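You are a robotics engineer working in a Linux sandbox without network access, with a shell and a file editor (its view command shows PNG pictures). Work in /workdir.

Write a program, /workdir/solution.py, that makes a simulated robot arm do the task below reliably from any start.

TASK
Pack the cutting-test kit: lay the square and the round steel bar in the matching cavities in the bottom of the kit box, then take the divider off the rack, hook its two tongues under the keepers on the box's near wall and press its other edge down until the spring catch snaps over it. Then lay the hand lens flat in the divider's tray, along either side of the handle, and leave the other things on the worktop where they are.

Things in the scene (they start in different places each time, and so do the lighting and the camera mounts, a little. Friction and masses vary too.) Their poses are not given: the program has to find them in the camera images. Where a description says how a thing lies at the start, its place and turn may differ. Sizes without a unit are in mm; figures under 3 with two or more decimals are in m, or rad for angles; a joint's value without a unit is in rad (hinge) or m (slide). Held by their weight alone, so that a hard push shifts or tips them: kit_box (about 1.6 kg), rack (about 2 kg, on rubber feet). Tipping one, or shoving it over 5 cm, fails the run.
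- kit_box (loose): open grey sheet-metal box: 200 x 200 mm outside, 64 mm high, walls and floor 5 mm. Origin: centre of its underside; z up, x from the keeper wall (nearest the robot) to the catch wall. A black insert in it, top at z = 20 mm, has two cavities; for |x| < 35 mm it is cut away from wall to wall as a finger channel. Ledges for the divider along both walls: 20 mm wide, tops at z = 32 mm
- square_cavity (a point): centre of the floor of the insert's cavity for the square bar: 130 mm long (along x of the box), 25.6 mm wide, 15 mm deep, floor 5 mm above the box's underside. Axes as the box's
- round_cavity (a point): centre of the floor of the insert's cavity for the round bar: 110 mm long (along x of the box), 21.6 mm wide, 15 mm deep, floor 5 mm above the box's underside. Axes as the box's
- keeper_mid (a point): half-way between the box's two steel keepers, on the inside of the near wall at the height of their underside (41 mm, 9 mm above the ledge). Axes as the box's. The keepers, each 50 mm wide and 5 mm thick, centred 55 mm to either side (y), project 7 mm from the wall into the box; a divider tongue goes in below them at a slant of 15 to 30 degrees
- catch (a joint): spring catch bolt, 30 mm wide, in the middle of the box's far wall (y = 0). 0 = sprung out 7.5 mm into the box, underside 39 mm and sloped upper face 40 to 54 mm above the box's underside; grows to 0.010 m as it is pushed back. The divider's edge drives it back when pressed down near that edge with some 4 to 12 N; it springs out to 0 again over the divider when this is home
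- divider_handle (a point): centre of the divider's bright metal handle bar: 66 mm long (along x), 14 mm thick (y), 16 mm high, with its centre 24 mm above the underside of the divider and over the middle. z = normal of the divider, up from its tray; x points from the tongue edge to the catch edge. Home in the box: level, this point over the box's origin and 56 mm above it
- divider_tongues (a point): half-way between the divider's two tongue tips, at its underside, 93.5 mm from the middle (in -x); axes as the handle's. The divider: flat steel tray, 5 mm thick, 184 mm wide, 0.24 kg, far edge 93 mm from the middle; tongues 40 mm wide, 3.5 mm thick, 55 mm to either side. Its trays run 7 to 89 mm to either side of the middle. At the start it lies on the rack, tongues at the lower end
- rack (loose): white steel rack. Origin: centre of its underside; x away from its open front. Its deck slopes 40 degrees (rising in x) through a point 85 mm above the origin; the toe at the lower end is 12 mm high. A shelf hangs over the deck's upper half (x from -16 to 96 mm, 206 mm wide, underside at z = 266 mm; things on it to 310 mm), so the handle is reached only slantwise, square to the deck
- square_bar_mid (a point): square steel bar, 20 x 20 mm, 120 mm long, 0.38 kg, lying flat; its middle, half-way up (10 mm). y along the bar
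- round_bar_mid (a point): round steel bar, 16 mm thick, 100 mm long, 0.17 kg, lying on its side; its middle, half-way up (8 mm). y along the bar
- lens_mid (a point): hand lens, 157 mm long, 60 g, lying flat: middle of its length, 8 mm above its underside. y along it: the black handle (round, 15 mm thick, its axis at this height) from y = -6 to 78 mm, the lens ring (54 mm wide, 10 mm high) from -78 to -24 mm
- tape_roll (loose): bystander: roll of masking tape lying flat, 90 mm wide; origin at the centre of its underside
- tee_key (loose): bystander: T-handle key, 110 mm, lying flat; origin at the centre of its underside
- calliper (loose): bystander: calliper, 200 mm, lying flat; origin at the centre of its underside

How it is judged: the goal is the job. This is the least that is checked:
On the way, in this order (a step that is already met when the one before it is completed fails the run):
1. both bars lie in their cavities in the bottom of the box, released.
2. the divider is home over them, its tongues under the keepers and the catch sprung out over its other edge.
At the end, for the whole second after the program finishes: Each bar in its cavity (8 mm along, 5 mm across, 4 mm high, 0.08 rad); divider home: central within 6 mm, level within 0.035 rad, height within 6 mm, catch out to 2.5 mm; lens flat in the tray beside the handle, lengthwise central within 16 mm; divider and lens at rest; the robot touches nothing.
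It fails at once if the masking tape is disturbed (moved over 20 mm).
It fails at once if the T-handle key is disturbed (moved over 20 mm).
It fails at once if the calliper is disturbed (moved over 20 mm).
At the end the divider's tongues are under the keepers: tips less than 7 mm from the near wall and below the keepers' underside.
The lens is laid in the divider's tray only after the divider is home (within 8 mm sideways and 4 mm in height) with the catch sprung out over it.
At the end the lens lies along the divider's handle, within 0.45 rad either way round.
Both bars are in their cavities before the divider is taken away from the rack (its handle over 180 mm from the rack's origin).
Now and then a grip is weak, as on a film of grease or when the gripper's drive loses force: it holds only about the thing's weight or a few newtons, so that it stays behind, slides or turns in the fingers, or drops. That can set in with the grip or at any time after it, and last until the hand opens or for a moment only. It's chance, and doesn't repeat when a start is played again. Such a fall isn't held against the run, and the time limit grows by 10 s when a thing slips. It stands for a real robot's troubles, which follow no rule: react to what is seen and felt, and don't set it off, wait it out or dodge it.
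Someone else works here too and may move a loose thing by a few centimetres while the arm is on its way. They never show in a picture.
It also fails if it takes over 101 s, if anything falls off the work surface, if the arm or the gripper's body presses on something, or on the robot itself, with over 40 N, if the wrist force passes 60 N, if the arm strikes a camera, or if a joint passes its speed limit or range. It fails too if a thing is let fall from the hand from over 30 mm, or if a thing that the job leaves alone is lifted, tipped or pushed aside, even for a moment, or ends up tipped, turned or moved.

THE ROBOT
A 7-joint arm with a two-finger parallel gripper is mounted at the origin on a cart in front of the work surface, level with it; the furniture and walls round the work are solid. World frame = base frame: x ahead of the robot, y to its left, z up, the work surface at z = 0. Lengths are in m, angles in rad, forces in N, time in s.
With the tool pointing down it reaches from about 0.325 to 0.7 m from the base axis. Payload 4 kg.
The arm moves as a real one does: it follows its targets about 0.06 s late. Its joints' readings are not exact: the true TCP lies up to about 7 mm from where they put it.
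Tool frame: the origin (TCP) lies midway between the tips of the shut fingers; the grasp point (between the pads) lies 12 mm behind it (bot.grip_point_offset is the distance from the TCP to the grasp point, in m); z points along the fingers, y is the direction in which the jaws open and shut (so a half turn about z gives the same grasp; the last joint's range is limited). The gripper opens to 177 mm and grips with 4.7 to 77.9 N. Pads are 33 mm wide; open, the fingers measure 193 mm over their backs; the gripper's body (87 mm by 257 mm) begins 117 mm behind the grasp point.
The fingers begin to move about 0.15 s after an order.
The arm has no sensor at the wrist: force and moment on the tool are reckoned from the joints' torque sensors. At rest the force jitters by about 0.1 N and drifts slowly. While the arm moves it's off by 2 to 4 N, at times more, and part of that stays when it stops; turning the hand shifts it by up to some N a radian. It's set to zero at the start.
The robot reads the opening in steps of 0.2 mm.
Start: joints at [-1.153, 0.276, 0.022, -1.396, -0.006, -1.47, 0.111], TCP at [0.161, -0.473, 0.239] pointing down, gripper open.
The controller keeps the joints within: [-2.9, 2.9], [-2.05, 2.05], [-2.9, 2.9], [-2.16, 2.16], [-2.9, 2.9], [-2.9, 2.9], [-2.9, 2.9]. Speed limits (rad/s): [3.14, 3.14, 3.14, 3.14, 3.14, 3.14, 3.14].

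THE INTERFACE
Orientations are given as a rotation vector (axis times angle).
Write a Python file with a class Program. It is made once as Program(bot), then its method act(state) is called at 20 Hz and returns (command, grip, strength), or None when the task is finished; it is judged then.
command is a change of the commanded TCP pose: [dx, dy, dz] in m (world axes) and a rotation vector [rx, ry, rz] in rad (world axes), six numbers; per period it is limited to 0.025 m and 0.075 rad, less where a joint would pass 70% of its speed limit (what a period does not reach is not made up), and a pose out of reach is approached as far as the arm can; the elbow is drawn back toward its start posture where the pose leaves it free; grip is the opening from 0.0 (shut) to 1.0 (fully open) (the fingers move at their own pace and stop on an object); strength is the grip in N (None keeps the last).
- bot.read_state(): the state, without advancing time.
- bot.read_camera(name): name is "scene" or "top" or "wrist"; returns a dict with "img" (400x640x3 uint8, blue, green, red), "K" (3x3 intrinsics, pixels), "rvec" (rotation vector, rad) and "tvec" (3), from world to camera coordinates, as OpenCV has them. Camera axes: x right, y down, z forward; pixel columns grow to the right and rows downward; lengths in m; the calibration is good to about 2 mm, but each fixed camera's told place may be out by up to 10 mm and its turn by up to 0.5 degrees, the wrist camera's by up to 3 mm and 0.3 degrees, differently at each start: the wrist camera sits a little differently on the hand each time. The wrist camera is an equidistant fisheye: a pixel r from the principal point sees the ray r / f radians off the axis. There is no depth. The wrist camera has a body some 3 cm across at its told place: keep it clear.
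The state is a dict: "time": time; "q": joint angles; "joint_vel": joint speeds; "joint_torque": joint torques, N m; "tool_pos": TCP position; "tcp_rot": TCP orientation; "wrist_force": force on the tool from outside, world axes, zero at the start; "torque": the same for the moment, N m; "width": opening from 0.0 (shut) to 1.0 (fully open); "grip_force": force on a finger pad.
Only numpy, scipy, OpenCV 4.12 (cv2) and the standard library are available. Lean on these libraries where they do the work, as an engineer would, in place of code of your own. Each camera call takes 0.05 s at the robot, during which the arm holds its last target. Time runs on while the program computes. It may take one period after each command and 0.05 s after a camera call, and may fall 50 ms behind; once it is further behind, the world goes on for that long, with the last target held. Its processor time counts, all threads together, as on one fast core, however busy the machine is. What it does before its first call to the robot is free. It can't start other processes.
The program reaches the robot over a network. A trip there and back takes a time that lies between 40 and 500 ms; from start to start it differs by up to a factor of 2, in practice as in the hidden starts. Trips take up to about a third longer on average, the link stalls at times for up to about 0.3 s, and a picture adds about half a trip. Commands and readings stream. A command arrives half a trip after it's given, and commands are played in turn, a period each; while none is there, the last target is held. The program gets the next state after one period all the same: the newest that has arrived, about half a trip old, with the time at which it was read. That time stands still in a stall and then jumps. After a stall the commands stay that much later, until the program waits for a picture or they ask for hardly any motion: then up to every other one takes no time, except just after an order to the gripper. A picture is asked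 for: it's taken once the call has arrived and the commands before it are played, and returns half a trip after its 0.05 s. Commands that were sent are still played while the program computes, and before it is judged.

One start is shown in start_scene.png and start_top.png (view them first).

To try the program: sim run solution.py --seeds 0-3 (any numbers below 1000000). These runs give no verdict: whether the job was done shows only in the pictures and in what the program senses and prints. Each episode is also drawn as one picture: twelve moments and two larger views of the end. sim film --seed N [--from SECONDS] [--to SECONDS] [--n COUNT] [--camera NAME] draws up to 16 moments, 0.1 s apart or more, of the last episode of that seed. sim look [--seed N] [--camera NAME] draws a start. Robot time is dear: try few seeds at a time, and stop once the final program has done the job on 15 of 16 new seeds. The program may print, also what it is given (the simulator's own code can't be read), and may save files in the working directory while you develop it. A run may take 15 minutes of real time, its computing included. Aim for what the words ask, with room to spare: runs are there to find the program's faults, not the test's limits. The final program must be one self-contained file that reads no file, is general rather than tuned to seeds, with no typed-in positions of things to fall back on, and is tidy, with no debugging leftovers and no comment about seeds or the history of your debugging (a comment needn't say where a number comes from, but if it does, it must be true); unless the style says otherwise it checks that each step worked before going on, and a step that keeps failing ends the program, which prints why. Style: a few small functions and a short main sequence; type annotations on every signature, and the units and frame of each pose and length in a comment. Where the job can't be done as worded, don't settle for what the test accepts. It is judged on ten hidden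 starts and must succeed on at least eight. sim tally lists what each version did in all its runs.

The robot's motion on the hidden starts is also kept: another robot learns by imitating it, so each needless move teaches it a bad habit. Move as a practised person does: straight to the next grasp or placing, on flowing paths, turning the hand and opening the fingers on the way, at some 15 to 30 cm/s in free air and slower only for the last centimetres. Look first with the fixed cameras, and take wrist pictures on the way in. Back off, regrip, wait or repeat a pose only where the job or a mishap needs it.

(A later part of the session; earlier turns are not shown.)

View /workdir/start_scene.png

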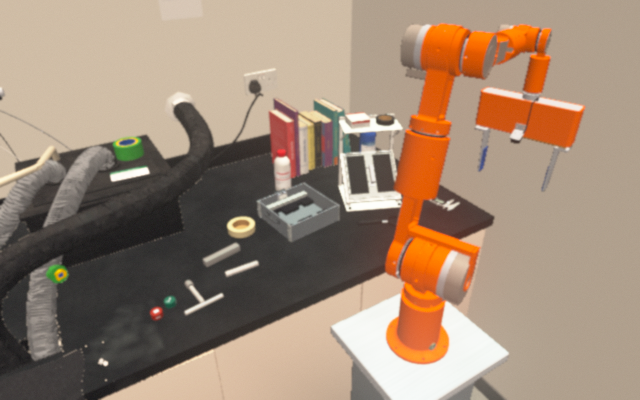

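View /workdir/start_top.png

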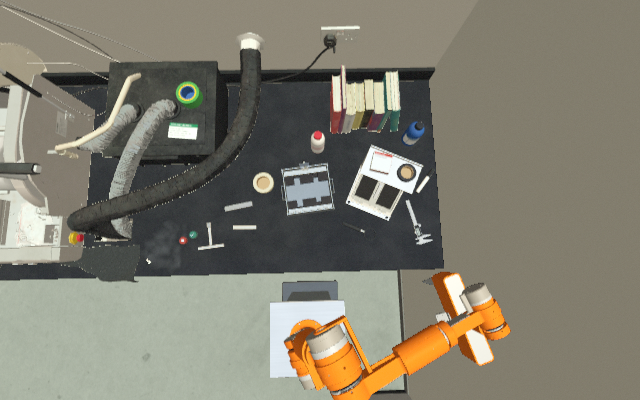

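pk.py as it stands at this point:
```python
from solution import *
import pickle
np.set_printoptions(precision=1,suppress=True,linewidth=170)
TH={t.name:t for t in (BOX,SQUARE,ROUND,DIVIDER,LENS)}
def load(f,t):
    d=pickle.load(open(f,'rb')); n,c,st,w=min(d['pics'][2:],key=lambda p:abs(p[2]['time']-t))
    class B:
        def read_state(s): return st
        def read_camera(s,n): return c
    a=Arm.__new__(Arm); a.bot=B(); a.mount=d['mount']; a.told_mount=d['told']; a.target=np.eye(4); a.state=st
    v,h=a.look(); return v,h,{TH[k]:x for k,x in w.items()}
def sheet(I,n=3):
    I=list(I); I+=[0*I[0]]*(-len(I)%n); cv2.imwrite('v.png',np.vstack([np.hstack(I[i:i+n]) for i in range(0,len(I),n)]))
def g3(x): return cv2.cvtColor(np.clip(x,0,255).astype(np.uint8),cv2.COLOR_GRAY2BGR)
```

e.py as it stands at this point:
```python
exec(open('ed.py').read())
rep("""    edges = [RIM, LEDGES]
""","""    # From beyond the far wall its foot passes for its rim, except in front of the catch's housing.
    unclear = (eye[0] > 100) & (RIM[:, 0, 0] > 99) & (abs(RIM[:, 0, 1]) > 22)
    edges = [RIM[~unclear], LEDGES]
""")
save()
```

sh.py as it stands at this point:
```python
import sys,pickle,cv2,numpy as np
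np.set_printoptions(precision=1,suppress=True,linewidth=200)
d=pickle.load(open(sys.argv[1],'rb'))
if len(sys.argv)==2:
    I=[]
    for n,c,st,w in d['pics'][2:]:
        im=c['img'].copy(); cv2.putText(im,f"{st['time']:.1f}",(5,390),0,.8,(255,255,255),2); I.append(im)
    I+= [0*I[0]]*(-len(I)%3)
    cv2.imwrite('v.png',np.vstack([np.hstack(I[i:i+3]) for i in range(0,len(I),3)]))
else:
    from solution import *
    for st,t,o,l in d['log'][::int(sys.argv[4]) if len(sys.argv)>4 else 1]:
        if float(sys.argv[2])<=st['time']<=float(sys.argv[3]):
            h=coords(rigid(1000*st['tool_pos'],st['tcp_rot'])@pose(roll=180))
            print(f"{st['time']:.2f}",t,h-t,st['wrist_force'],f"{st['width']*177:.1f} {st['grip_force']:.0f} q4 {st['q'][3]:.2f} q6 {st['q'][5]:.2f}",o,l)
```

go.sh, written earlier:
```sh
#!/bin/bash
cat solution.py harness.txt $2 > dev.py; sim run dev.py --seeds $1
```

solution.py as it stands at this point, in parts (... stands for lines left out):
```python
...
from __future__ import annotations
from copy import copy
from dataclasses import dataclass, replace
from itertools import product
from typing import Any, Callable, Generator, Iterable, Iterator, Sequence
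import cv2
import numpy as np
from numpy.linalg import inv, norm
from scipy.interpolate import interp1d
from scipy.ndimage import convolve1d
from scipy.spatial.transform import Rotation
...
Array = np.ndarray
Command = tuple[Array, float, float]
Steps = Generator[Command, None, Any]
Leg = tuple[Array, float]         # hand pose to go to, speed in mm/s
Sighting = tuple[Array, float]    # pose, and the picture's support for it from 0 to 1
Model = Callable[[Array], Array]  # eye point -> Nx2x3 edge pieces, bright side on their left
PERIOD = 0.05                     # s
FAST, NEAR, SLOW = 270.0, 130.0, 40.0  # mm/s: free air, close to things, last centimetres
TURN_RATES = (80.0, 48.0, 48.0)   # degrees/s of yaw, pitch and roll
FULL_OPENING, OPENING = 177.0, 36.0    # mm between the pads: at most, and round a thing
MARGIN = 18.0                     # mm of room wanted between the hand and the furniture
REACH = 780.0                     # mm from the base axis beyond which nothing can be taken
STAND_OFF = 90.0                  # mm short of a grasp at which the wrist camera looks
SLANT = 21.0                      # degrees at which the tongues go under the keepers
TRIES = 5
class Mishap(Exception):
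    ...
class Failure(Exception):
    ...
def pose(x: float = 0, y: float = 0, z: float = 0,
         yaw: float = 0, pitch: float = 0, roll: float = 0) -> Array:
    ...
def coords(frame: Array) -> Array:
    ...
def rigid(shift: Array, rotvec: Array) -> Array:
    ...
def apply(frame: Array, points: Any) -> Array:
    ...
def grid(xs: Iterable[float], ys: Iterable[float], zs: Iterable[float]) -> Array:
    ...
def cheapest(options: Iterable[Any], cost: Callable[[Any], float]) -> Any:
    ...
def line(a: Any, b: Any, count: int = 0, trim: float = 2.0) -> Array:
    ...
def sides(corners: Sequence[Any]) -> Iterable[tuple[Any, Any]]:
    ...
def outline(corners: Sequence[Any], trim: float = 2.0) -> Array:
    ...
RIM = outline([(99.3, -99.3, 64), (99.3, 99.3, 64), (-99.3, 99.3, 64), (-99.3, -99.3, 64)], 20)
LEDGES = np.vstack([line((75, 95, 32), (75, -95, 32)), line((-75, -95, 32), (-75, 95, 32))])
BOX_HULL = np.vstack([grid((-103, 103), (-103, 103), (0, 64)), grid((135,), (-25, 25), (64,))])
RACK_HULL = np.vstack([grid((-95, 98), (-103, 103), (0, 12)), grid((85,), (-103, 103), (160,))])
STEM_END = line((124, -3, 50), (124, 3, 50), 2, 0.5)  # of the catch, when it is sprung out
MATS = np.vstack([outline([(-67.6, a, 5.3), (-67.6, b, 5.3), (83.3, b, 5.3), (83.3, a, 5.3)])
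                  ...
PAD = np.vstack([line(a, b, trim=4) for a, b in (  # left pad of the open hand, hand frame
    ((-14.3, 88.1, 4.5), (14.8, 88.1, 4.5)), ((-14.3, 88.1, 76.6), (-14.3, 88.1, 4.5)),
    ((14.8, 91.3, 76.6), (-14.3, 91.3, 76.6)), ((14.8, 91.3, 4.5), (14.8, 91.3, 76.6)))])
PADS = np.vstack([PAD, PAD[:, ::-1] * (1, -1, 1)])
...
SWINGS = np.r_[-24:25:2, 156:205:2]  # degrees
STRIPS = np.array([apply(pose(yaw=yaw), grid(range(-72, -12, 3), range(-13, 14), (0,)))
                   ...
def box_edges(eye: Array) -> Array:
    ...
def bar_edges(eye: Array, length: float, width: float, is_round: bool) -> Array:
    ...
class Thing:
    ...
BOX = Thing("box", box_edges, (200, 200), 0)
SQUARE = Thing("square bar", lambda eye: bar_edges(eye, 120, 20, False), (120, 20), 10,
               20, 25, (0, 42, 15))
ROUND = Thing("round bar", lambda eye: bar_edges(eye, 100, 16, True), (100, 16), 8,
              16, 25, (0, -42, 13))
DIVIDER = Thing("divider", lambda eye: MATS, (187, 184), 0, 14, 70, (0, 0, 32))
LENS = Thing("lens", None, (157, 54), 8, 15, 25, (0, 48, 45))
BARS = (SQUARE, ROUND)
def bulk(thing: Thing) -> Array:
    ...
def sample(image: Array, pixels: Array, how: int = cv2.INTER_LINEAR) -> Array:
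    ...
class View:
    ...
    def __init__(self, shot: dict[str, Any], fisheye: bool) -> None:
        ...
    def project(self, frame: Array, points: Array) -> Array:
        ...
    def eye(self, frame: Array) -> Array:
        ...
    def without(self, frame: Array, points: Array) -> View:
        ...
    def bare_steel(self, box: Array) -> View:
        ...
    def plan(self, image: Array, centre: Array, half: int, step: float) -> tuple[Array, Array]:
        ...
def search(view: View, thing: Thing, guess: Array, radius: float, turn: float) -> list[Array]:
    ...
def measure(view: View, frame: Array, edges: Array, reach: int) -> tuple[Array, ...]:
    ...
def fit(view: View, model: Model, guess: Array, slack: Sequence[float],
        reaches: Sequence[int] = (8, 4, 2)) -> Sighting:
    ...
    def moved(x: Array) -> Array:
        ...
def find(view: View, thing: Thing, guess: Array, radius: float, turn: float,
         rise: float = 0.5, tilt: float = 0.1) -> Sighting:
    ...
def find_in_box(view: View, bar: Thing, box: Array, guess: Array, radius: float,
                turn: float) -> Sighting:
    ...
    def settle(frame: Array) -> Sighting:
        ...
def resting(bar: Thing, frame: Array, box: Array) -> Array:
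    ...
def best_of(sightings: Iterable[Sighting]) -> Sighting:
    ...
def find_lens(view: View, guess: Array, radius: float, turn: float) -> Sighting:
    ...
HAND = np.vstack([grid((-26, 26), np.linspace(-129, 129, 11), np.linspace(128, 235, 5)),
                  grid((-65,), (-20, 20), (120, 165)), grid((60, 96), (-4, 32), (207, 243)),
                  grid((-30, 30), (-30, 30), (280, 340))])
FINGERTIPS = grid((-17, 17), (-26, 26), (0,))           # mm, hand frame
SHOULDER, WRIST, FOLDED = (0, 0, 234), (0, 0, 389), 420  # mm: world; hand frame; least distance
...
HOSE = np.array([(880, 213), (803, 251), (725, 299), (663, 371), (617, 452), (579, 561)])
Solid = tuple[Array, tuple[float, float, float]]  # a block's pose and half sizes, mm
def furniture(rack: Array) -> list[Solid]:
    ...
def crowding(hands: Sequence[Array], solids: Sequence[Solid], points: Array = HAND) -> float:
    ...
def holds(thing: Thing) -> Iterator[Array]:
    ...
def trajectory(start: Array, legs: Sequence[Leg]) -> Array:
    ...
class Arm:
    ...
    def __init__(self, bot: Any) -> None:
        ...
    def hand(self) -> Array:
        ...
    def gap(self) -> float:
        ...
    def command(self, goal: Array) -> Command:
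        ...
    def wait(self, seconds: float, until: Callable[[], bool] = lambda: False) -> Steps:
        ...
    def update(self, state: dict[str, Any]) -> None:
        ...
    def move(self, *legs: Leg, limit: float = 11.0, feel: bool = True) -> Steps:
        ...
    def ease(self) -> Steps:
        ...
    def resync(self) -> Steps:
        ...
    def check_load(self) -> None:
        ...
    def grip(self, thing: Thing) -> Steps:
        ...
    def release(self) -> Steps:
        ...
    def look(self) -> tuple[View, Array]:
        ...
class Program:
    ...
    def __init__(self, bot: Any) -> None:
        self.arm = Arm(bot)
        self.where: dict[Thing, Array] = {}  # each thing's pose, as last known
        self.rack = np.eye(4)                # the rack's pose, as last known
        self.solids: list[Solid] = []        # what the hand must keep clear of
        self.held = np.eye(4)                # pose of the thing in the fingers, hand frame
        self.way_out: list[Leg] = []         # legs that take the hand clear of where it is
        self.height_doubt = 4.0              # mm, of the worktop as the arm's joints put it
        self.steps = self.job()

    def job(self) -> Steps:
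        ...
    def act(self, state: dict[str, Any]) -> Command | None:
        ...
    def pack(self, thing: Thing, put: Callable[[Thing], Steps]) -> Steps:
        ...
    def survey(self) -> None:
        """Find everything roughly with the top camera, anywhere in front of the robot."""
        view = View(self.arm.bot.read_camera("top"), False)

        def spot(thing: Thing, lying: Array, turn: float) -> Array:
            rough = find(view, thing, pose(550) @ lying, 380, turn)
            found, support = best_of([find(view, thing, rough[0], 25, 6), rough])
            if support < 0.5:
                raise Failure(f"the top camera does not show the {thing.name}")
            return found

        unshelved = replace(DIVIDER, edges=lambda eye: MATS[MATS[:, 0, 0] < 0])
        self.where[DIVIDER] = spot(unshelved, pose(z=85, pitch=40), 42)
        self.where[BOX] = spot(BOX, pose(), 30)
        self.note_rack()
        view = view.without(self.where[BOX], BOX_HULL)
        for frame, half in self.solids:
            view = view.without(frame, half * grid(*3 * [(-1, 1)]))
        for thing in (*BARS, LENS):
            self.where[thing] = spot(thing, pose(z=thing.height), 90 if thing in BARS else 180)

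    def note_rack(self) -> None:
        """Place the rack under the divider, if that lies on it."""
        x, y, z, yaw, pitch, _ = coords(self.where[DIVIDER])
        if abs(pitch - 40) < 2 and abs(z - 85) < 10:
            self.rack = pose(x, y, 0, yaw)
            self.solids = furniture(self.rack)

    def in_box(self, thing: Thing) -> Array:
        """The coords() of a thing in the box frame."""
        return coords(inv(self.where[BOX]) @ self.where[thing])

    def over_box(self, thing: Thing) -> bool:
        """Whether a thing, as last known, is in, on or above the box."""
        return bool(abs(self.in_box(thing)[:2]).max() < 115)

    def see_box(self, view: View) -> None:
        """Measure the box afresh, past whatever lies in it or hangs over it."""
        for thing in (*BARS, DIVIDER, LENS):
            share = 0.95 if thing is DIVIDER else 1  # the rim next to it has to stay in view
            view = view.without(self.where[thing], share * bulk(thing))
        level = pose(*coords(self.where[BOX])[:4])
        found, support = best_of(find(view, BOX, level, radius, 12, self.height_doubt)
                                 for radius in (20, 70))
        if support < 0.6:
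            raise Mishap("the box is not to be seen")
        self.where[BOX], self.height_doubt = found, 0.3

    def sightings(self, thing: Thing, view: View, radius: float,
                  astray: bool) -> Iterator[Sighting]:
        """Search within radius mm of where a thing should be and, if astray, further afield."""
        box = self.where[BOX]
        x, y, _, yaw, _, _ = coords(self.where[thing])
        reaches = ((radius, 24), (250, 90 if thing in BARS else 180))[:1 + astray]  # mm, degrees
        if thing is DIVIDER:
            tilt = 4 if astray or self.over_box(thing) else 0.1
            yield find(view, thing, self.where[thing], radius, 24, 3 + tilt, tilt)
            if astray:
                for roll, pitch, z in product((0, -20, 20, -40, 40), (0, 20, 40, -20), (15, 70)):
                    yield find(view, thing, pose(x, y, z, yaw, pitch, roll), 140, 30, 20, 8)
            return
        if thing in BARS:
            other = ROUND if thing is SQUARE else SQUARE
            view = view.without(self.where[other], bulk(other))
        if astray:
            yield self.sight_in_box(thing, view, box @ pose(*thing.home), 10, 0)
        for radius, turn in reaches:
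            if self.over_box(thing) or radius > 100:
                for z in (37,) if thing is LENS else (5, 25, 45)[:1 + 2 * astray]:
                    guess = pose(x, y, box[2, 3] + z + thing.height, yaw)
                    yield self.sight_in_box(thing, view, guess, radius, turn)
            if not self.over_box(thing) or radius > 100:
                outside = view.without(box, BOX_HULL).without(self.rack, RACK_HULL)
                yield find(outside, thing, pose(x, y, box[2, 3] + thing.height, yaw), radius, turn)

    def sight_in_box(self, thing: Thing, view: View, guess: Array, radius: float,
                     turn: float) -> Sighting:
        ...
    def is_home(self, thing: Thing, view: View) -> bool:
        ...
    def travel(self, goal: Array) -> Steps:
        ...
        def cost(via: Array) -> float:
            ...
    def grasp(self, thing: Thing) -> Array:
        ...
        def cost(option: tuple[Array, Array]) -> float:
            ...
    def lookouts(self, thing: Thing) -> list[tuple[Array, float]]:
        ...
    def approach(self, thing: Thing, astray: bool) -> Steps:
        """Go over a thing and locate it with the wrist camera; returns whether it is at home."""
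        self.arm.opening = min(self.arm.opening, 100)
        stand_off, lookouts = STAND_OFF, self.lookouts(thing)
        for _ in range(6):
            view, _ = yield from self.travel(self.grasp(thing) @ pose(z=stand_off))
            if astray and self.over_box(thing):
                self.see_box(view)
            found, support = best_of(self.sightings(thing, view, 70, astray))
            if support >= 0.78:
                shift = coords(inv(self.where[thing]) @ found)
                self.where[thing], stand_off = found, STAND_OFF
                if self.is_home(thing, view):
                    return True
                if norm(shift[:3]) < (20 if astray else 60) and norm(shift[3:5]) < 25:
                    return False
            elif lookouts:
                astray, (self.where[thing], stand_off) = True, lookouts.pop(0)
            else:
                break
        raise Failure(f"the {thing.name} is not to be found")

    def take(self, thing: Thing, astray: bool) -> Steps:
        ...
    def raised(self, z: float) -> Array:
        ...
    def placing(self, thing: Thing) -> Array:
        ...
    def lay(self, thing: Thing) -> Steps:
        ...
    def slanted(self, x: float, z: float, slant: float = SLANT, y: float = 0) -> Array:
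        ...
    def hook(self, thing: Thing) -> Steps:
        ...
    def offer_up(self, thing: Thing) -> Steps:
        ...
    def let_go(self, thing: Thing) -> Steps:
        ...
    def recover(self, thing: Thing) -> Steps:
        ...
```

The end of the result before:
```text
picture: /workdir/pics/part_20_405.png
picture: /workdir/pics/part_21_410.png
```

```bash
cd /workdir && python3 - <<'EOF'
import cv2,numpy as np
im=cv2.imread('pics/part_20_405.png'); print(im.shape)
F=[im[225*(i//4):225*(i//4+1),300*(i%4):300*(i%4+1)].astype(float) for i in range(16)]
for i,f in enumerate(F): print(round(14+1.5*i,1),round(abs(f-F[0])[92:118,184:204].mean(),2))
EOF
```

View /workdir/pics/part_20_405.png

```text
(900, 1200, 3)
14.0 0.0
15.5 0.0
17.0 0.0
18.5 0.0
20.0 15.3
21.5 15.3
23.0 15.29
24.5 21.7
26.0 21.7
27.5 21.7
29.0 21.7
30.5 21.7
32.0 21.7
33.5 21.7
35.0 21.7
36.5 21.7
```

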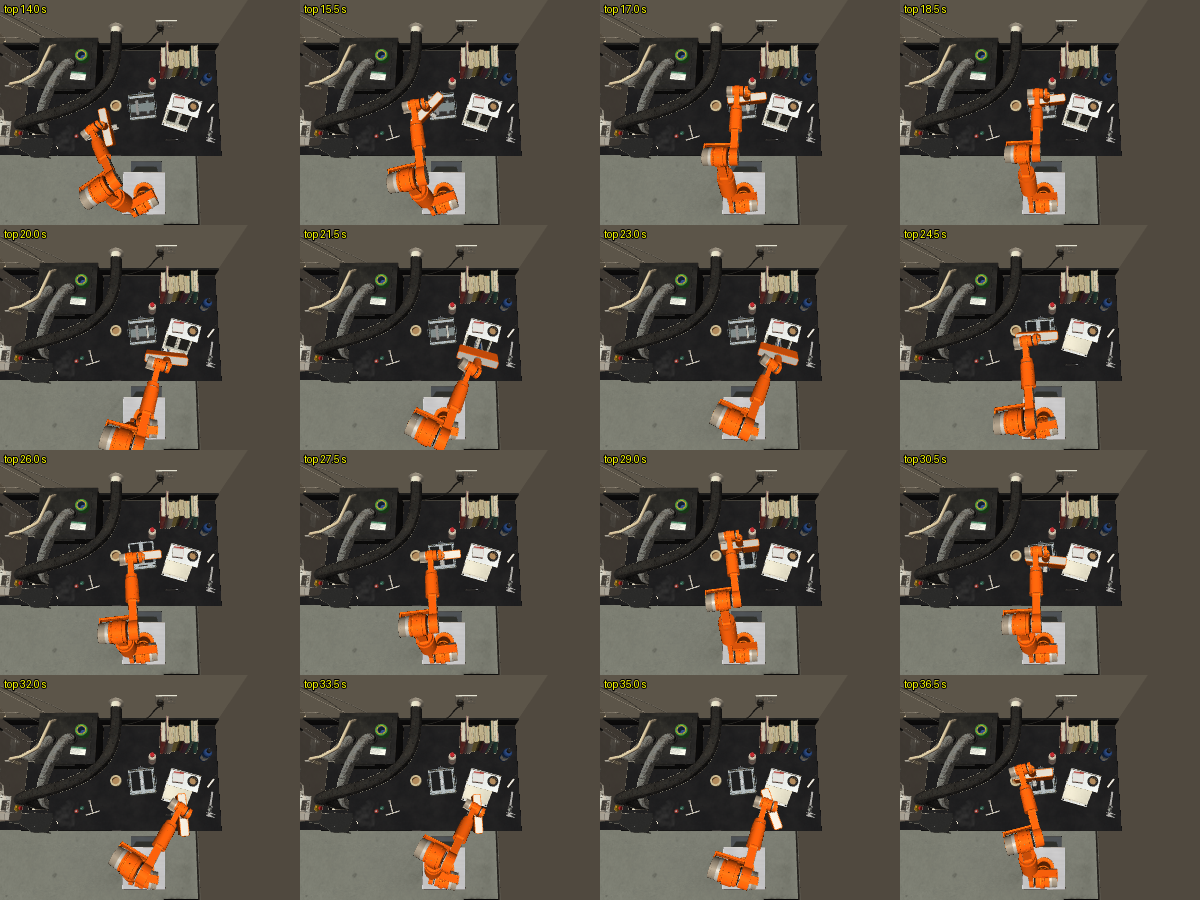

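```bash
cd /workdir && ./go.sh 405 2>&1 | tee o.txt | sed -n '1,16p'; cat > t10.py <<'EOF'
# clearance between the hand's read path and the shelf, with the rack placed by the wrist camera
from pk import *
import sys,glob
fine=np.vstack([grid((-26,26),np.linspace(-129,129,30),np.linspace(128,235,12)),HAND])
for f in sys.argv[1:]:
    d=pickle.load(open(f,'rb')); P=[p for p in d['pics'][2:] if 'lens' in p[3]]
    D0=P[0][3]['divider']; Ds=[p[3]['divider'] for p in P if abs(coords(p[3]['divider'])[4]-40)<2]
    try:
        k=next(p for p in P if norm(1000*p[2]['tool_pos']-D0[:3,3])<130); v,h,W=load(f,k[2]['time']); D=find(v,DIVIDER,D0,70,24,3,.1)[0]
    except StopIteration: continue
    x,y,_,yaw,_,_=coords(D); S=furniture(pose(x,y,0,yaw))[:2]; out=[]
    for st,t,o,l in d['log']:
        w=apply(rigid(1000*st['tool_pos'],st['tcp_rot'])@pose(roll=180),fine)
        out.append((min((abs(apply(inv(F),w))-h).max(1).min() for F,h in S),st['time'],norm(st['wrist_force'])))
    out=np.array(out); i=out[:,0].argmin(); B=[p[3]['box'] for p in P]
    print(f,'min',out[i],'rack err',(coords(D)-coords(D0))[[0,1,3]],'box err',(coords(B[2])-coords(B[0]))[[0,1,3]])
    if len(sys.argv)==2: print(out[max(i-20,0):i+20:2])
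EOF
python3 t10.py $(grep -o 'd/r.*pk' o.txt); python3 t10.py $(ls d/r*.pk | tail -22)
```

```text
seed 405: ran (40.26 s, 0.2 s of it while the program computed)
  peaks (forces smoothed over 0.04 s; joint_speed as a share of its limit): {'wrist_N': 14.31, 'joint_speed': 0.47}
  printed:
        3.9 square bar [536.9 201.   10.1 104.6   0.   -0. ] moved [ 3.6 22.4 -0.4  0.3  0.  -0. ] 1.0
        7.9 box        [653.7  23.7  -1.4   7.   -0.   -0. ] moved [ 4.8 21.6 -1.9  0.3 -0.  -0. ] 0.99
       10.0 square bar in box [-0.5 41.5 15.   0.  -0.  -0. ] 0.96
       10.0 box        [653.2  23.7  -1.4   7.   -0.1  -0. ] moved [-0.4 -0.  -0.  -0.1 -0.1 -0. ] 0.97
       12.2 round bar  [472.5 256.    6.9 105.   -0.    0. ] moved [ 4.  21.2  0.3  0.2 -0.   0. ] 1.0
       16.3 box        [653.8  23.3  -1.4   7.1  -0.    0.1] moved [ 0.5 -0.4 -0.   0.1 -0.   0.1] 0.99
       18.3 round bar  in box [ -0.  -42.3  13.1   0.1   0.   -0. ] 0.95
       18.3 box        [653.3  23.3  -1.3   7.   -0.    0.1] moved [-0.4  0.1  0.1 -0.1 -0.   0.1] 0.98
       20.7 divider    [ 577.8 -255.9   85.2  -15.2   40.    -0. ] moved [ 7.1 24.1  0.2  1.7  0.  -0. ] 0.98
       24.9 divider    [649.9  82.6 124.    6.8  21.2  -0.2] moved [-0.7 -0.2 -0.5 -0.   0.1 -0.2] 0.97
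       24.9 box        [653.5  23.9  -1.3   6.9  -0.    0. ] moved [ 0.2  0.6  0.  -0.1 -0.   0. ] 0.92
       29.5 divider    [654.3  24.9  30.1   7.3   0.2   0.1] moved [ 0.6  0.1  0.2 -0.   0.9  0.1] 0.97
       29.5 box        [653.6  23.7  -1.7   7.    0.1   0. ] moved [ 0.  -0.3 -0.4  0.1  0.1  0. ] 0.95
d/r237677_78.pk min [-11.3  19.4   4.7] rack err [ 7.1 24.1  1.7] box err [ 4.8 21.6  0.3]
[[ 27.5  18.2   5.7]
 [ 27.8  18.5   3. ]
 [ 27.6  18.6   2.5]
 [ 23.5  18.7   7.2]
 [ 15.4  18.8   4.9]
 [ 14.5  18.9   4.3]
 [ 12.7  19.    4.4]
 [  6.8  19.1   5.2]
 [ -5.8  19.2   9.5]
 [ -0.1  19.3   7.4]
 [-11.3  19.4   4.7]
 [ 15.8  19.5   4.4]
 [ 40.1  19.6   4.7]
 [ 58.4  19.7   4.1]
 [ 54.6  19.8   1.3]
 [ 61.9  19.9   4.8]
 [ 67.6  20.    2.1]
 [ 73.7  20.1   5.3]
 [ 80.   20.2   4.1]
 [ 86.1  20.3   4.9]]
d/r195268_50.pk min [45.9 29.7  1. ] rack err [-3.3  1.8  0.5] box err [-5.4  2.5  0.5]
d/r195302_51.pk min [43.8 23.2  5.2] rack err [5.4 9.2 0.5] box err [ 2.6 12.4  0.6]
d/r195312_57.pk min [49.9 23.5  7.7] rack err [ 6.3 -5.7  0.4] box err [0. 0. 0.]
d/r195541_52.pk min [ 4.1 25.8  5.5] rack err [-4.3 -0.9  0.6] box err [-5.7  2.8  0.8]
d/r197900_87.pk min [43.9 25.1  7.1] rack err [ 6.4 10.6  0.9] box err [0. 0. 0.]
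d/r198014_82.pk min [ 1.1 24.6  8.7] rack err [ 5.1 12.5  0.2] box err [0. 0. 0.]
d/r198613_88.pk min [32.8 31.2  2.2] rack err [-4.7 -5.4  0.7] box err [-7.9 -3.1  0.7]
d/r201274_70.pk min [-3.7 27.   3.6] rack err [13.2  1.4 -0.1] box err [14.3  9.5  0.1]
d/r201502_72.pk min [ 9.3 27.1  3.2] rack err [12.  -8.5  0.3] box err [10.2 -4.5  0.3]
d/r201594_77.pk min [-3.6 25.5  3.2] rack err [-1.8  4.1  0.1] box err [-2.   7.8  0.2]
d/r202482_73.pk min [27.4 24.3  2.6] rack err [18.7 -4.7  0.8] box err [0. 0. 0.]
d/r204586_66.pk min [-11.4  25.8   1.8] rack err [18.7 -4.7  0.8] box err [14.7 -0.8  0.9]
d/r204866_67.pk min [ 3.9 25.9  1.1] rack err [  4.6 -10.8   0.1] box err [ 5.9 -5.4  0.1]
d/r216577_71.pk min [43.8 35.9  2.9] rack err [15.1 -2.7  0.2] box err [15.1  2.7  0.3]
d/r219863_43.pk min [37.8 23.2  2.5] rack err [  6.8 -13.9   0.1] box err [  6.6 -10.    0.1]
d/r221657_93.pk min [16.4 19.8  2.8] rack err [-4.3 -1.9  0.5] box err [-6.8  2.4  0.8]
d/r221663_92.pk min [ 8.2 30.   2.7] rack err [14.1  7.3  0. ] box err [13.2 11.5  0.4]
d/r221724_96.pk min [27.4 19.   3.7] rack err [  4.2 -15.9   0.4] box err [  2.  -12.4   0.4]
d/r227199_36.pk min [27.2 22.8  2.1] rack err [ 7.  -7.3  0.4] box err [ 5.5 -4.4  0.4]
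d/r237677_78.pk min [-11.3  19.4   4.7] rack err [ 7.1 24.1  1.7] box err [ 4.8 21.6  0.3]
```

```bash
cd /workdir && cat > e.py <<'EOF'
exec(open('ed.py').read())
rep("""        self.rack = np.eye(4) ""","""        self.rough: dict[Thing, Array] = {}  # poses that only the top camera has seen so far
        self.errors: list[Array] = []        # mm in x and y by which it has put things out
        self.rack = np.eye(4) """)
rep("""90 if thing in BARS else 180)

    def note_rack""","""90 if thing in BARS else 180)
        self.rough = dict(self.where)

    def note(self, thing: Thing, found: Array) -> None:
        \"\"\"Take in a pose from the wrist camera, and correct the top camera's poses by it.

        The median of three errors is used, as someone may have moved one of the things.
        \"\"\"
        self.where[thing] = found
        if thing in self.rough:
            self.errors.append((found - self.rough.pop(thing))[:2, 3])
            if len(self.errors) == 3:
                shift = pose(*np.median(self.errors, axis=0))
                self.where.update({other: shift @ frame for other, frame in self.rough.items()})
                self.note_rack()

    def note_rack""")
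rep("""        self.where[BOX], self.height_doubt = found, 0.3
""","""        self.note(BOX, found)
        self.height_doubt = 0.3
""")
rep("""                shift = coords(inv(self.where[thing]) @ found)
                self.where[thing], stand_off = found, STAND_OFF
""","""                shift, stand_off = coords(inv(self.where[thing]) @ found), STAND_OFF
                self.note(thing, found)
""")
save()
EOF
python3 e.py; ./go.sh 405,410,415 2>&1 | tee o.txt | grep -v 'in box'; python3 t10.py $(grep -o 'd/r.*pk' o.txt)
```

```text
seed 405: ran (40.25 s, 0.28 s of it while the program computed)
  peaks (forces smoothed over 0.04 s; joint_speed as a share of its limit): {'wrist_N': 16.41, 'joint_speed': 0.5}
  printed:
        3.9 square bar [536.8 201.   10.1 104.6   0.   -0. ] moved [ 3.6 22.4 -0.4  0.3  0.  -0. ] 1.0
        7.9 box        [653.7  23.7  -1.4   7.   -0.1  -0. ] moved [ 4.8 21.6 -2.   0.3 -0.1 -0. ] 0.99
       10.0 box        [653.2  23.7  -1.5   7.   -0.1  -0. ] moved [-0.5  0.  -0.1 -0.  -0.1 -0. ] 0.97
       12.2 round bar  [472.5 256.    6.7 105.   -0.    0. ] moved [ 4.  21.3  0.2  0.2 -0.   0. ] 1.0
       16.3 box        [653.7  23.3  -1.4   7.1  -0.    0.1] moved [ 0.5 -0.5  0.1  0.1 -0.   0.1] 0.99
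       18.4 box        [653.3  23.4  -1.3   7.   -0.    0.1] moved [-0.4  0.1  0.1 -0.1 -0.   0.1] 0.98
       20.9 divider    [ 569.4 -281.5   85.3  -16.1   40.    -0. ] moved [ -5.3 -23.    0.3   0.9   0.   -0. ] 0.98
       25.2 divider    [649.7  82.9 123.8   6.7  21.2  -0.1] moved [-1.  -0.3 -0.6  0.   0.1 -0.3] 0.97
       25.2 box        [653.7  23.9  -1.3   6.9  -0.    0. ] moved [ 0.4  0.5  0.  -0.1 -0.   0. ] 0.89
       25.2 box        [679.7  22.1  -1.3   3.    0.    0. ] moved [26.4 -1.2 -0.  -4.   0.   0. ] 0.39
       29.8 divider    [654.3  24.3  30.2   7.4   0.2   0.1] moved [ 0.6  0.1  0.3 -0.   0.9  0.1] 0.97
       29.8 box        [653.7  23.7  -1.5   7.    0.1   0. ] moved [-0.  -0.2 -0.2  0.1  0.1  0. ] 0.97
       32.2 lens       [ 400.4 -234.1    6.5  -86.    -0.     0. ] moved [ 3.2 -1.8  0.   0.   0.   0. ] 1.0
       36.5 box        [653.6  24.2  -1.6   7.    0.1   0. ] moved [-0.1  0.6 -0.1 -0.   0.1  0. ] 0.97
       38.2 lens       [647.   72.8  43.4   7.1  -0.    0. ] moved [-0.8  1.   0.   0.2  0.   0. ] 1.0
       38.2 box        [653.4  23.9  -1.5   6.9   0.1   0. ] moved [-0.2 -0.3  0.1 -0.   0.1  0. ] 0.97
    The kit is packed.
    /workdir/d/r239627_39.pk
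seed 410: ran (38.93 s, 0.16 s of it while the program computed)
  peaks (forces smoothed over 0.04 s; joint_speed as a share of its limit): {'wrist_N': 22.51, 'joint_speed': 0.47}
  printed:
        4.2 square bar [580.2 242.2  10.5  99.4   0.   -0. ] moved [-0.3 -9.9 -0.2  0.5  0.  -0. ] 1.0
        8.1 box        [618.4  28.1  -0.7  -0.3   0.1  -0.1] moved [ 3.  -9.3 -1.4  0.7  0.1 -0.1] 0.99
       10.1 box        [617.5  28.   -0.7  -0.4   0.2  -0.1] moved [-0.9 -0.1  0.  -0.   0.2 -0.1] 0.98
       12.4 round bar  [393.  190.1   6.9 106.8   0.    0. ] moved [  1.2 -11.9  -0.4   0.6   0.    0. ] 0.94
       16.6 box        [618.5  27.3  -1.2  -0.3   0.1   0.1] moved [ 1.  -0.7 -0.5  0.   0.1  0.1] 0.99
       18.6 box        [617.5  27.5  -1.2  -0.3   0.1   0. ] moved [-1.   0.2  0.  -0.   0.1  0. ] 0.97
       20.6 divider    [ 614.5 -299.4   85.5  -16.7   40.1   -0.1] moved [ 4.6 -3.2  0.6  0.3  0.1 -0. ] 0.98
       24.3 divider    [619.9 -33.8 123.7  -0.7  21.4  -0.2] moved [-1.3 -0.  -0.4 -0.   0.4 -0.3] 0.97
       24.3 box        [619.5  27.5  -1.2  -0.1   0.    0. ] moved [ 2.   0.1 -0.   0.2  0.   0. ] 0.94
       28.9 divider    [620.   29.2  30.   -0.2   0.5  -0. ] moved [ 0.6  0.1 -0.  -0.2  1.1 -0.1] 0.97
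       28.9 box        [618.5  27.9  -1.5  -0.2   0.1   0. ] moved [-1.   0.3 -0.3 -0.1  0.1  0. ] 0.97
       31.0 lens       [ 422.4 -238.     6.5  -71.6   -0.     0. ] moved [ 5.2 -2.9  0.  -0.1  0.   0. ] 1.0
       35.1 box        [618.9  28.6  -1.4  -0.2   0.1  -0. ] moved [ 0.4  0.7  0.1 -0.   0.1 -0. ] 0.97
       36.9 lens       [617.7  77.6  43.6  -0.   -0.    0. ] moved [-1.4  1.   0.   0.2  0.   0. ] 1.0
       36.9 box        [618.3  28.3  -1.3  -0.2   0.1  -0. ] moved [-0.6 -0.3  0.2  0.   0.1 -0. ] 0.97
    The kit is packed.
    /workdir/d/r239435_40.pk
seed 415: ran (38.78 s, 0.17 s of it while the program computed)
  peaks (forces smoothed over 0.04 s; joint_speed as a share of its limit): {'wrist_N': 25.79, 'joint_speed': 0.49}
  printed:
        4.4 square bar [591.7 250.   10.2  94.3   0.   -0. ] moved [-6.  12.1  0.2  0.3  0.  -0. ] 1.0
        8.4 box        [565.2  12.1  -0.1   1.4   0.1  -0.1] moved [-3.5 12.2 -0.1  0.6  0.1 -0.1] 0.98
       10.4 box        [564.5  12.1  -0.3   1.3   0.1  -0.1] moved [-0.6 -0.  -0.1 -0.1  0.1 -0.1] 0.98
       12.4 round bar  [462.5 245.8   8.3  78.   -0.    0. ] moved [-5.9 12.1  0.6  0.7 -0.   0. ] 0.98
       16.3 box        [565.4  11.5  -0.7   1.4   0.1   0. ] moved [ 0.8 -0.6 -0.4  0.1  0.1  0. ] 0.99
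       18.4 box        [564.7  11.6  -0.8   1.4   0.    0. ] moved [-0.7  0.1 -0.  -0.1  0.   0. ] 0.98
       20.4 divider    [ 601.4 -305.7   85.3   -8.9   40.    -0.1] moved [ 3.7 -3.8  0.3  0.3  0.  -0.1] 0.97
       24.1 divider    [569.  -49.6 124.3   1.   21.2  -0. ] moved [-0.9 -0.1 -0.2 -0.   0.2 -0.2] 0.97
       24.1 box        [566.2  11.7  -0.6   1.6  -0.    0. ] moved [ 1.5  0.1  0.1  0.2 -0.   0. ] 0.92
       29.0 divider    [566.4  11.3  30.7   1.3   0.3  -0.1] moved [ 0.2  0.  -0.6 -0.   0.9 -0.1] 0.97
       29.0 box        [564.9  12.1  -1.1   1.4   0.1   0. ] moved [-1.2  0.4 -0.5 -0.2  0.1  0. ] 0.94
       30.9 lens       [ 443.9 -238.9    6.9  -85.9   -0.     0. ] moved [ 4.  -1.5  0.   0.1  0.   0. ] 1.0
       34.9 box        [565.1  12.9  -1.1   1.3   0.1   0. ] moved [ 0.2  0.8  0.  -0.   0.1  0. ] 0.96
       36.7 lens       [562.2  64.9  43.9   2.   -0.    0. ] moved [-1.7  4.   0.   0.7  0.   0. ] 1.0
       36.7 box        [564.7  12.6  -1.    1.3   0.1  -0. ] moved [-0.3 -0.3  0.1 -0.   0.1 -0. ] 0.96
    The kit is packed.
    /workdir/d/r239456_42.pk
seed 405 drawn, picture: /workdir/pics/film_86_405.png
seed 410 drawn, picture: /workdir/pics/film_86_410.png
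seed 415 drawn, picture: /workdir/pics/film_86_415.png
3 run
d/r239627_39.pk min [-12.1  19.4   2.6] rack err [-1.3 -1.5  0.9] box err [ 4.8 21.6  0.3]
d/r239435_40.pk min [18.2 19.4  2.6] rack err [  5.8 -13.    0.3] box err [ 3.  -9.3  0.7]
d/r239456_42.pk min [14.9 30.5  2.7] rack err [-2.2  8.3  0.3] box err [-3.5 12.2  0.6]
```

```bash
cd /workdir && sim tally | tail -2; python3 sh.py d/r239627_39.pk 18 21 2; python3 sh.py d/r237677_78.pk 18.3 20.5 2;  sim film --seed 405 --from 18.5 --to 20 --n 16 --camera scene
```

```text
version 22, dev.py: 3 runs, on seeds 405,410,415; peak wrist force 26 N, highest fall 1 mm, largest shift of a thing to be left alone 15 mm
The program as it stands hasn't run.
18.08 [658.5 -18.5   5.4   7.1  -0.    0.2] [ 0.2 -0.2 -1.2  0.2 -0.1 -0. ] [ 2.2 -3.4 -1.3] 17.3 0 q4 -1.21 q6 -1.14 36.0 None
18.18 [658.5 -18.5   5.6   7.1  -0.    0.2] [-0.1  2.4 -1.6  0.6 -0.1  0.1] [ 0.2 -1.3  4.5] 31.4 3 q4 -1.21 q6 -1.14 36.0 None
18.51 [658.5 -18.5   9.8   7.1  -0.    0.2] [-0.4  4.7 -5.7  0.7 -0.2  0.2] [-0.1  0.1  2.9] 36.0 4 q4 -1.21 q6 -1.14 36.0 None
18.61 [658.5 -18.5  23.3   7.1  -0.    0.2] [ -0.4   4.4 -19.1   0.7  -0.2   0.2] [-0.2 -1.3 -2.4] 36.0 1 q4 -1.21 q6 -1.14 36.0 None
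18.71 [658.4 -18.7  46.1   7.1  -0.    0.2] [ -1.8   1.1 -38.2   0.4  -0.3   0. ] [-0.5 -1.9 -4.6] 36.0 0 q4 -1.21 q6 -1.15 36.0 None
18.81 [656.6 -20.1  71.1   6.9   0.2   0.2] [ -2.8  -0.1 -47.3   0.3  -0.9   0. ] [ 2.9 -2.5 -4.6] 36.0 0 q4 -1.20 q6 -1.19 36.0 None
18.91 [648.6 -25.9  90.7   6.3   1.    0.2] [  7.8   4.5 -42.3   0.8  -1.3  -0. ] [ 1.2 -0.7  0.2] 36.0 0 q4 -1.17 q6 -1.23 36.0 None
19.01 [632.9 -37.1 103.3   5.1   2.8   0.2] [ 21.4  15.1 -30.1   1.9  -2.6  -0. ] [ 0.9 -3.2 -3.1] 36.0 0 q4 -1.16 q6 -1.27 36.0 None
19.11 [612.6 -51.6 111.6   3.5   5.    0.2] [ 33.8  25.5 -18.7   3.   -3.5  -0. ] [-0.  -1.2 -2.9] 36.0 0 q4 -1.20 q6 -1.26 36.0 None
19.21 [591.5 -66.7 119.3   1.9   7.3   0.2] [ 39.7  32.1 -14.6   3.8  -3.7   0.2] [ 7.   7.5 -0.7] 36.0 0 q4 -1.28 q6 -1.20 36.0 None
19.31 [570.5 -81.7 126.9   0.3   9.6   0.1] [ 40.6  35.  -13.3   4.   -3.8   0.2] [ 4.1  2.6 -1.8] 36.0 0 q4 -1.39 q6 -1.13 36.0 None
19.41 [549.4 -96.8 134.5  -1.3  11.9   0.1] [ 36.8  31.7 -13.8   3.7  -4.3   0.1] [-0.8  0.7 -2.4] 36.0 0 q4 -1.49 q6 -1.07 36.0 None
19.51 [ 528.3 -111.8  142.2   -2.9   14.2    0.1] [ 36.4  29.3 -13.6   3.2  -4.3  -0. ] [ 0.4 -2.9 -2.2] 36.0 0 q4 -1.58 q6 -1.01 36.0 None
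19.61 [ 507.2 -126.9  149.8   -4.6   16.5    0.1] [ 35.6  25.  -13.4   2.8  -4.3  -0.1] [ 0.2 -3.2 -2.6] 36.0 0 q4 -1.67 q6 -0.96 36.0 None
19.71 [ 486.2 -142.   157.4   -6.2   18.8    0.1] [ 35.7  25.5 -13.3   2.8  -4.3  -0.1] [ 1.3 -3.  -1.9] 36.0 0 q4 -1.75 q6 -0.91 36.0 None
19.81 [ 465.2 -157.   165.    -7.8   21.1    0.1] [ 35.6  25.6 -13.2   2.8  -4.3  -0.1] [-0.1 -1.9 -3. ] 36.0 0 q4 -1.82 q6 -0.86 36.0 None
19.91 [ 447.1 -172.   172.    -9.4   23.3    0.1] [ 32.6  25.6 -12.3   2.8  -4.2  -0.1] [ 0.2 -1.9 -3.2] 36.0 0 q4 -1.89 q6 -0.82 36.0 None
20.01 [ 441.  -186.5  176.   -11.    25.6    0.1] [18.1 25.9 -8.9  2.7 -4.1  0.1] [ 1.  -1.6 -3.6] 36.0 0 q4 -1.95 q6 -0.79 36.0 None
20.11 [ 451.4 -200.5  176.2  -12.5   27.7    0. ] [-9.3 23.4 -2.4  2.3 -4.   0.1] [-0.8 -1.8 -3.9] 36.0 0 q4 -1.99 q6 -0.75 36.0 None
20.21 [ 472.5 -214.1  173.8  -13.9   29.8    0. ] [-33.4  20.5   3.3   2.1  -3.8   0. ] [-1.5 -2.4 -3. ] 36.0 0 q4 -2.01 q6 -0.71 36.0 None
20.31 [ 494.5 -227.   171.1  -15.3   31.7    0. ] [-42.5  20.    5.6   2.   -3.6   0. ] [ 0.6 -4.3 -2. ] 36.0 0 q4 -2.02 q6 -0.65 36.0 None
20.41 [ 510.8 -236.5  169.1  -16.4   33.2    0. ] [-38.5  16.8   3.4   1.6  -3.2   0.1] [-0.7 -2.  -0.3] 36.0 0 q4 -2.00 q6 -0.59 36.0 None
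20.51 [ 518.3 -240.9  168.2  -16.8   33.9    0. ] [-24.3  10.3   1.5   1.   -2.1   0. ] [ 1.  -2.  -2.1] 36.0 0 q4 -1.99 q6 -0.53 36.0 None
20.61 [ 519.8 -241.8  168.   -16.9   34.     0. ] [-10.2   5.5  -0.3   0.5  -1.    0. ] [ 0.8 -1.  -1.7] 36.0 0 q4 -1.98 q6 -0.49 36.0 None
20.71 [ 519.8 -241.8  168.   -16.9   34.     0. ] [-4.   0.8 -0.7  0.  -0.3  0. ] [ 0.  -2.3 -3.8] 36.0 0 q4 -1.97 q6 -0.48 36.0 None
20.98 [ 520.  -242.2  167.5  -16.9   34.     0. ] [-1.4 -0.5  0.4 -0.1 -0.1  0. ] [ 0.4 -2.5 -3.7] 36.0 0 q4 -1.97 q6 -0.47 36.0 None
18.48 [658.5 -18.5   9.8   7.1  -0.1   0.2] [-0.2  3.9 -5.8  0.7 -0.1  0.2] [-0.2  0.   3. ] 36.0 4 q4 -1.21 q6 -1.14 36.0 None
18.58 [658.6 -18.5  23.3   7.1  -0.1   0.2] [ -0.2   3.7 -19.2   0.7  -0.1   0.2] [-0.3 -1.4 -2. ] 36.0 1 q4 -1.21 q6 -1.14 36.0 None
18.68 [658.5 -18.6  46.1   7.1  -0.    0.2] [ -2.    0.8 -38.3   0.4  -0.4   0. ] [-0.6 -4.8 -5.2] 36.0 0 q4 -1.21 q6 -1.15 36.0 None
18.78 [656.3 -19.5  70.6   7.    0.1   0.2] [ -2.4  -0.8 -47.    0.2  -0.8   0.1] [-0.  -4.1 -2.6] 36.0 0 q4 -1.20 q6 -1.19 36.0 None
18.88 [646.7 -23.1  88.4   6.7   0.6   0.2] [  9.7   1.5 -40.    0.5  -0.9  -0. ] [ 0.6 -3.3 -2.8] 36.0 0 q4 -1.17 q6 -1.23 36.0 None
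18.98 [627.9 -30.   97.2   6.    1.7   0.2] [ 25.9   8.  -24.8   1.1  -1.6  -0. ] [ 0.5 -3.1 -3. ] 36.0 0 q4 -1.16 q6 -1.27 36.0 None
19.08 [603.6 -38.8 100.8   5.1   3.    0.2] [ 40.2  14.4 -10.8   1.8  -2.1  -0.1] [ 1.6 -5.  -0.3] 36.0 0 q4 -1.20 q6 -1.26 36.0 None
19.18 [578.4 -48.1 103.5   4.2   4.4   0.2] [45.3 17.8 -6.   2.4 -2.4 -0. ] [ 6.5  6.5 -2.5] 36.0 0 q4 -1.29 q6 -1.22 36.0 None
19.28 [553.1 -57.3 106.1   3.3   5.8   0.2] [47.8 22.9 -4.7  2.6 -2.2  0.2] [ 5.   5.  -2.1] 36.0 0 q4 -1.40 q6 -1.15 36.0 None
19.38 [528.3 -66.8 108.9   2.3   7.3   0.2] [44.5 20.6 -5.   2.4 -2.6  0.1] [ 0.6  4.2 -1.9] 36.0 0 q4 -1.50 q6 -1.09 36.0 None
19.48 [508.1 -79.  112.4   1.1   9.1   0.1] [37.8 19.2 -5.8  1.7 -3.2 -0. ] [-0.2 -3.1 -3.1] 36.0 0 q4 -1.60 q6 -1.04 36.0 None
19.58 [497.8 -97.  117.6  -0.6  11.9   0.1] [23.8 26.2 -7.9  2.4 -4.5 -0. ] [ 0.2 -4.2 -2. ] 36.0 0 q4 -1.69 q6 -0.99 36.0 None
19.68 [ 496.7 -120.5  124.4   -2.9   15.4    0.1] [  7.3  39.1 -10.7   3.7  -6.    0. ] [-0.3 -2.  -3.6] 36.0 0 q4 -1.77 q6 -0.94 36.0 None
19.78 [ 499.3 -146.1  131.8   -5.5   19.3    0.1] [ -3.2  44.9 -12.4   4.3  -6.9   0. ] [-0.3 -1.1 -0.5] 36.0 0 q4 -1.82 q6 -0.88 36.0 None
19.88 [ 502.2 -171.9  139.2   -8.    23.3    0.1] [ -5.6  46.4 -12.8   4.5  -7.1   0. ] [ 1.1 -3.  -3.7] 36.0 0 q4 -1.86 q6 -0.81 36.0 None
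19.98 [ 505.  -197.7  146.7  -10.6   27.2    0.1] [ -5.7  46.2 -13.    4.5  -7.1   0. ] [ 0.1 -1.9 -0.9] 36.0 0 q4 -1.89 q6 -0.74 36.0 None
20.08 [ 507.8 -223.3  154.   -13.1   31.1    0. ] [ -6.   45.1 -13.    4.4  -7.1   0. ] [ 2.9 -4.  -2. ] 36.0 0 q4 -1.93 q6 -0.66 36.0 None
20.18 [ 510.2 -245.1  160.3  -15.2   34.4    0. ] [ -5.7  40.9 -12.    4.   -6.5   0. ] [ 2.2 -2.4 -2.6] 36.0 0 q4 -1.95 q6 -0.59 36.0 None
20.28 [ 511.6 -258.   164.1  -16.5   36.4    0. ] [-4.4 29.  -8.6  2.9 -4.7  0. ] [ 0.6 -3.6 -3.2] 36.0 0 q4 -1.98 q6 -0.51 36.0 None
20.38 [ 512.1 -262.   165.2  -16.9   37.     0. ] [-3.1 12.8 -4.1  1.3 -2.3  0. ] [-0.4 -3.9 -2.7] 36.0 0 q4 -1.99 q6 -0.45 36.0 None
20.48 [ 512.1 -262.2  165.3  -16.9   37.     0. ] [-3.1  0.7 -1.2  0.1 -0.7 -0. ] [-0.4 -4.7 -2.7] 36.0 0 q4 -2.00 q6 -0.42 36.0 None
picture: /workdir/pics/part_22_405.png
```

View /workdir/pics/part_22_405.png

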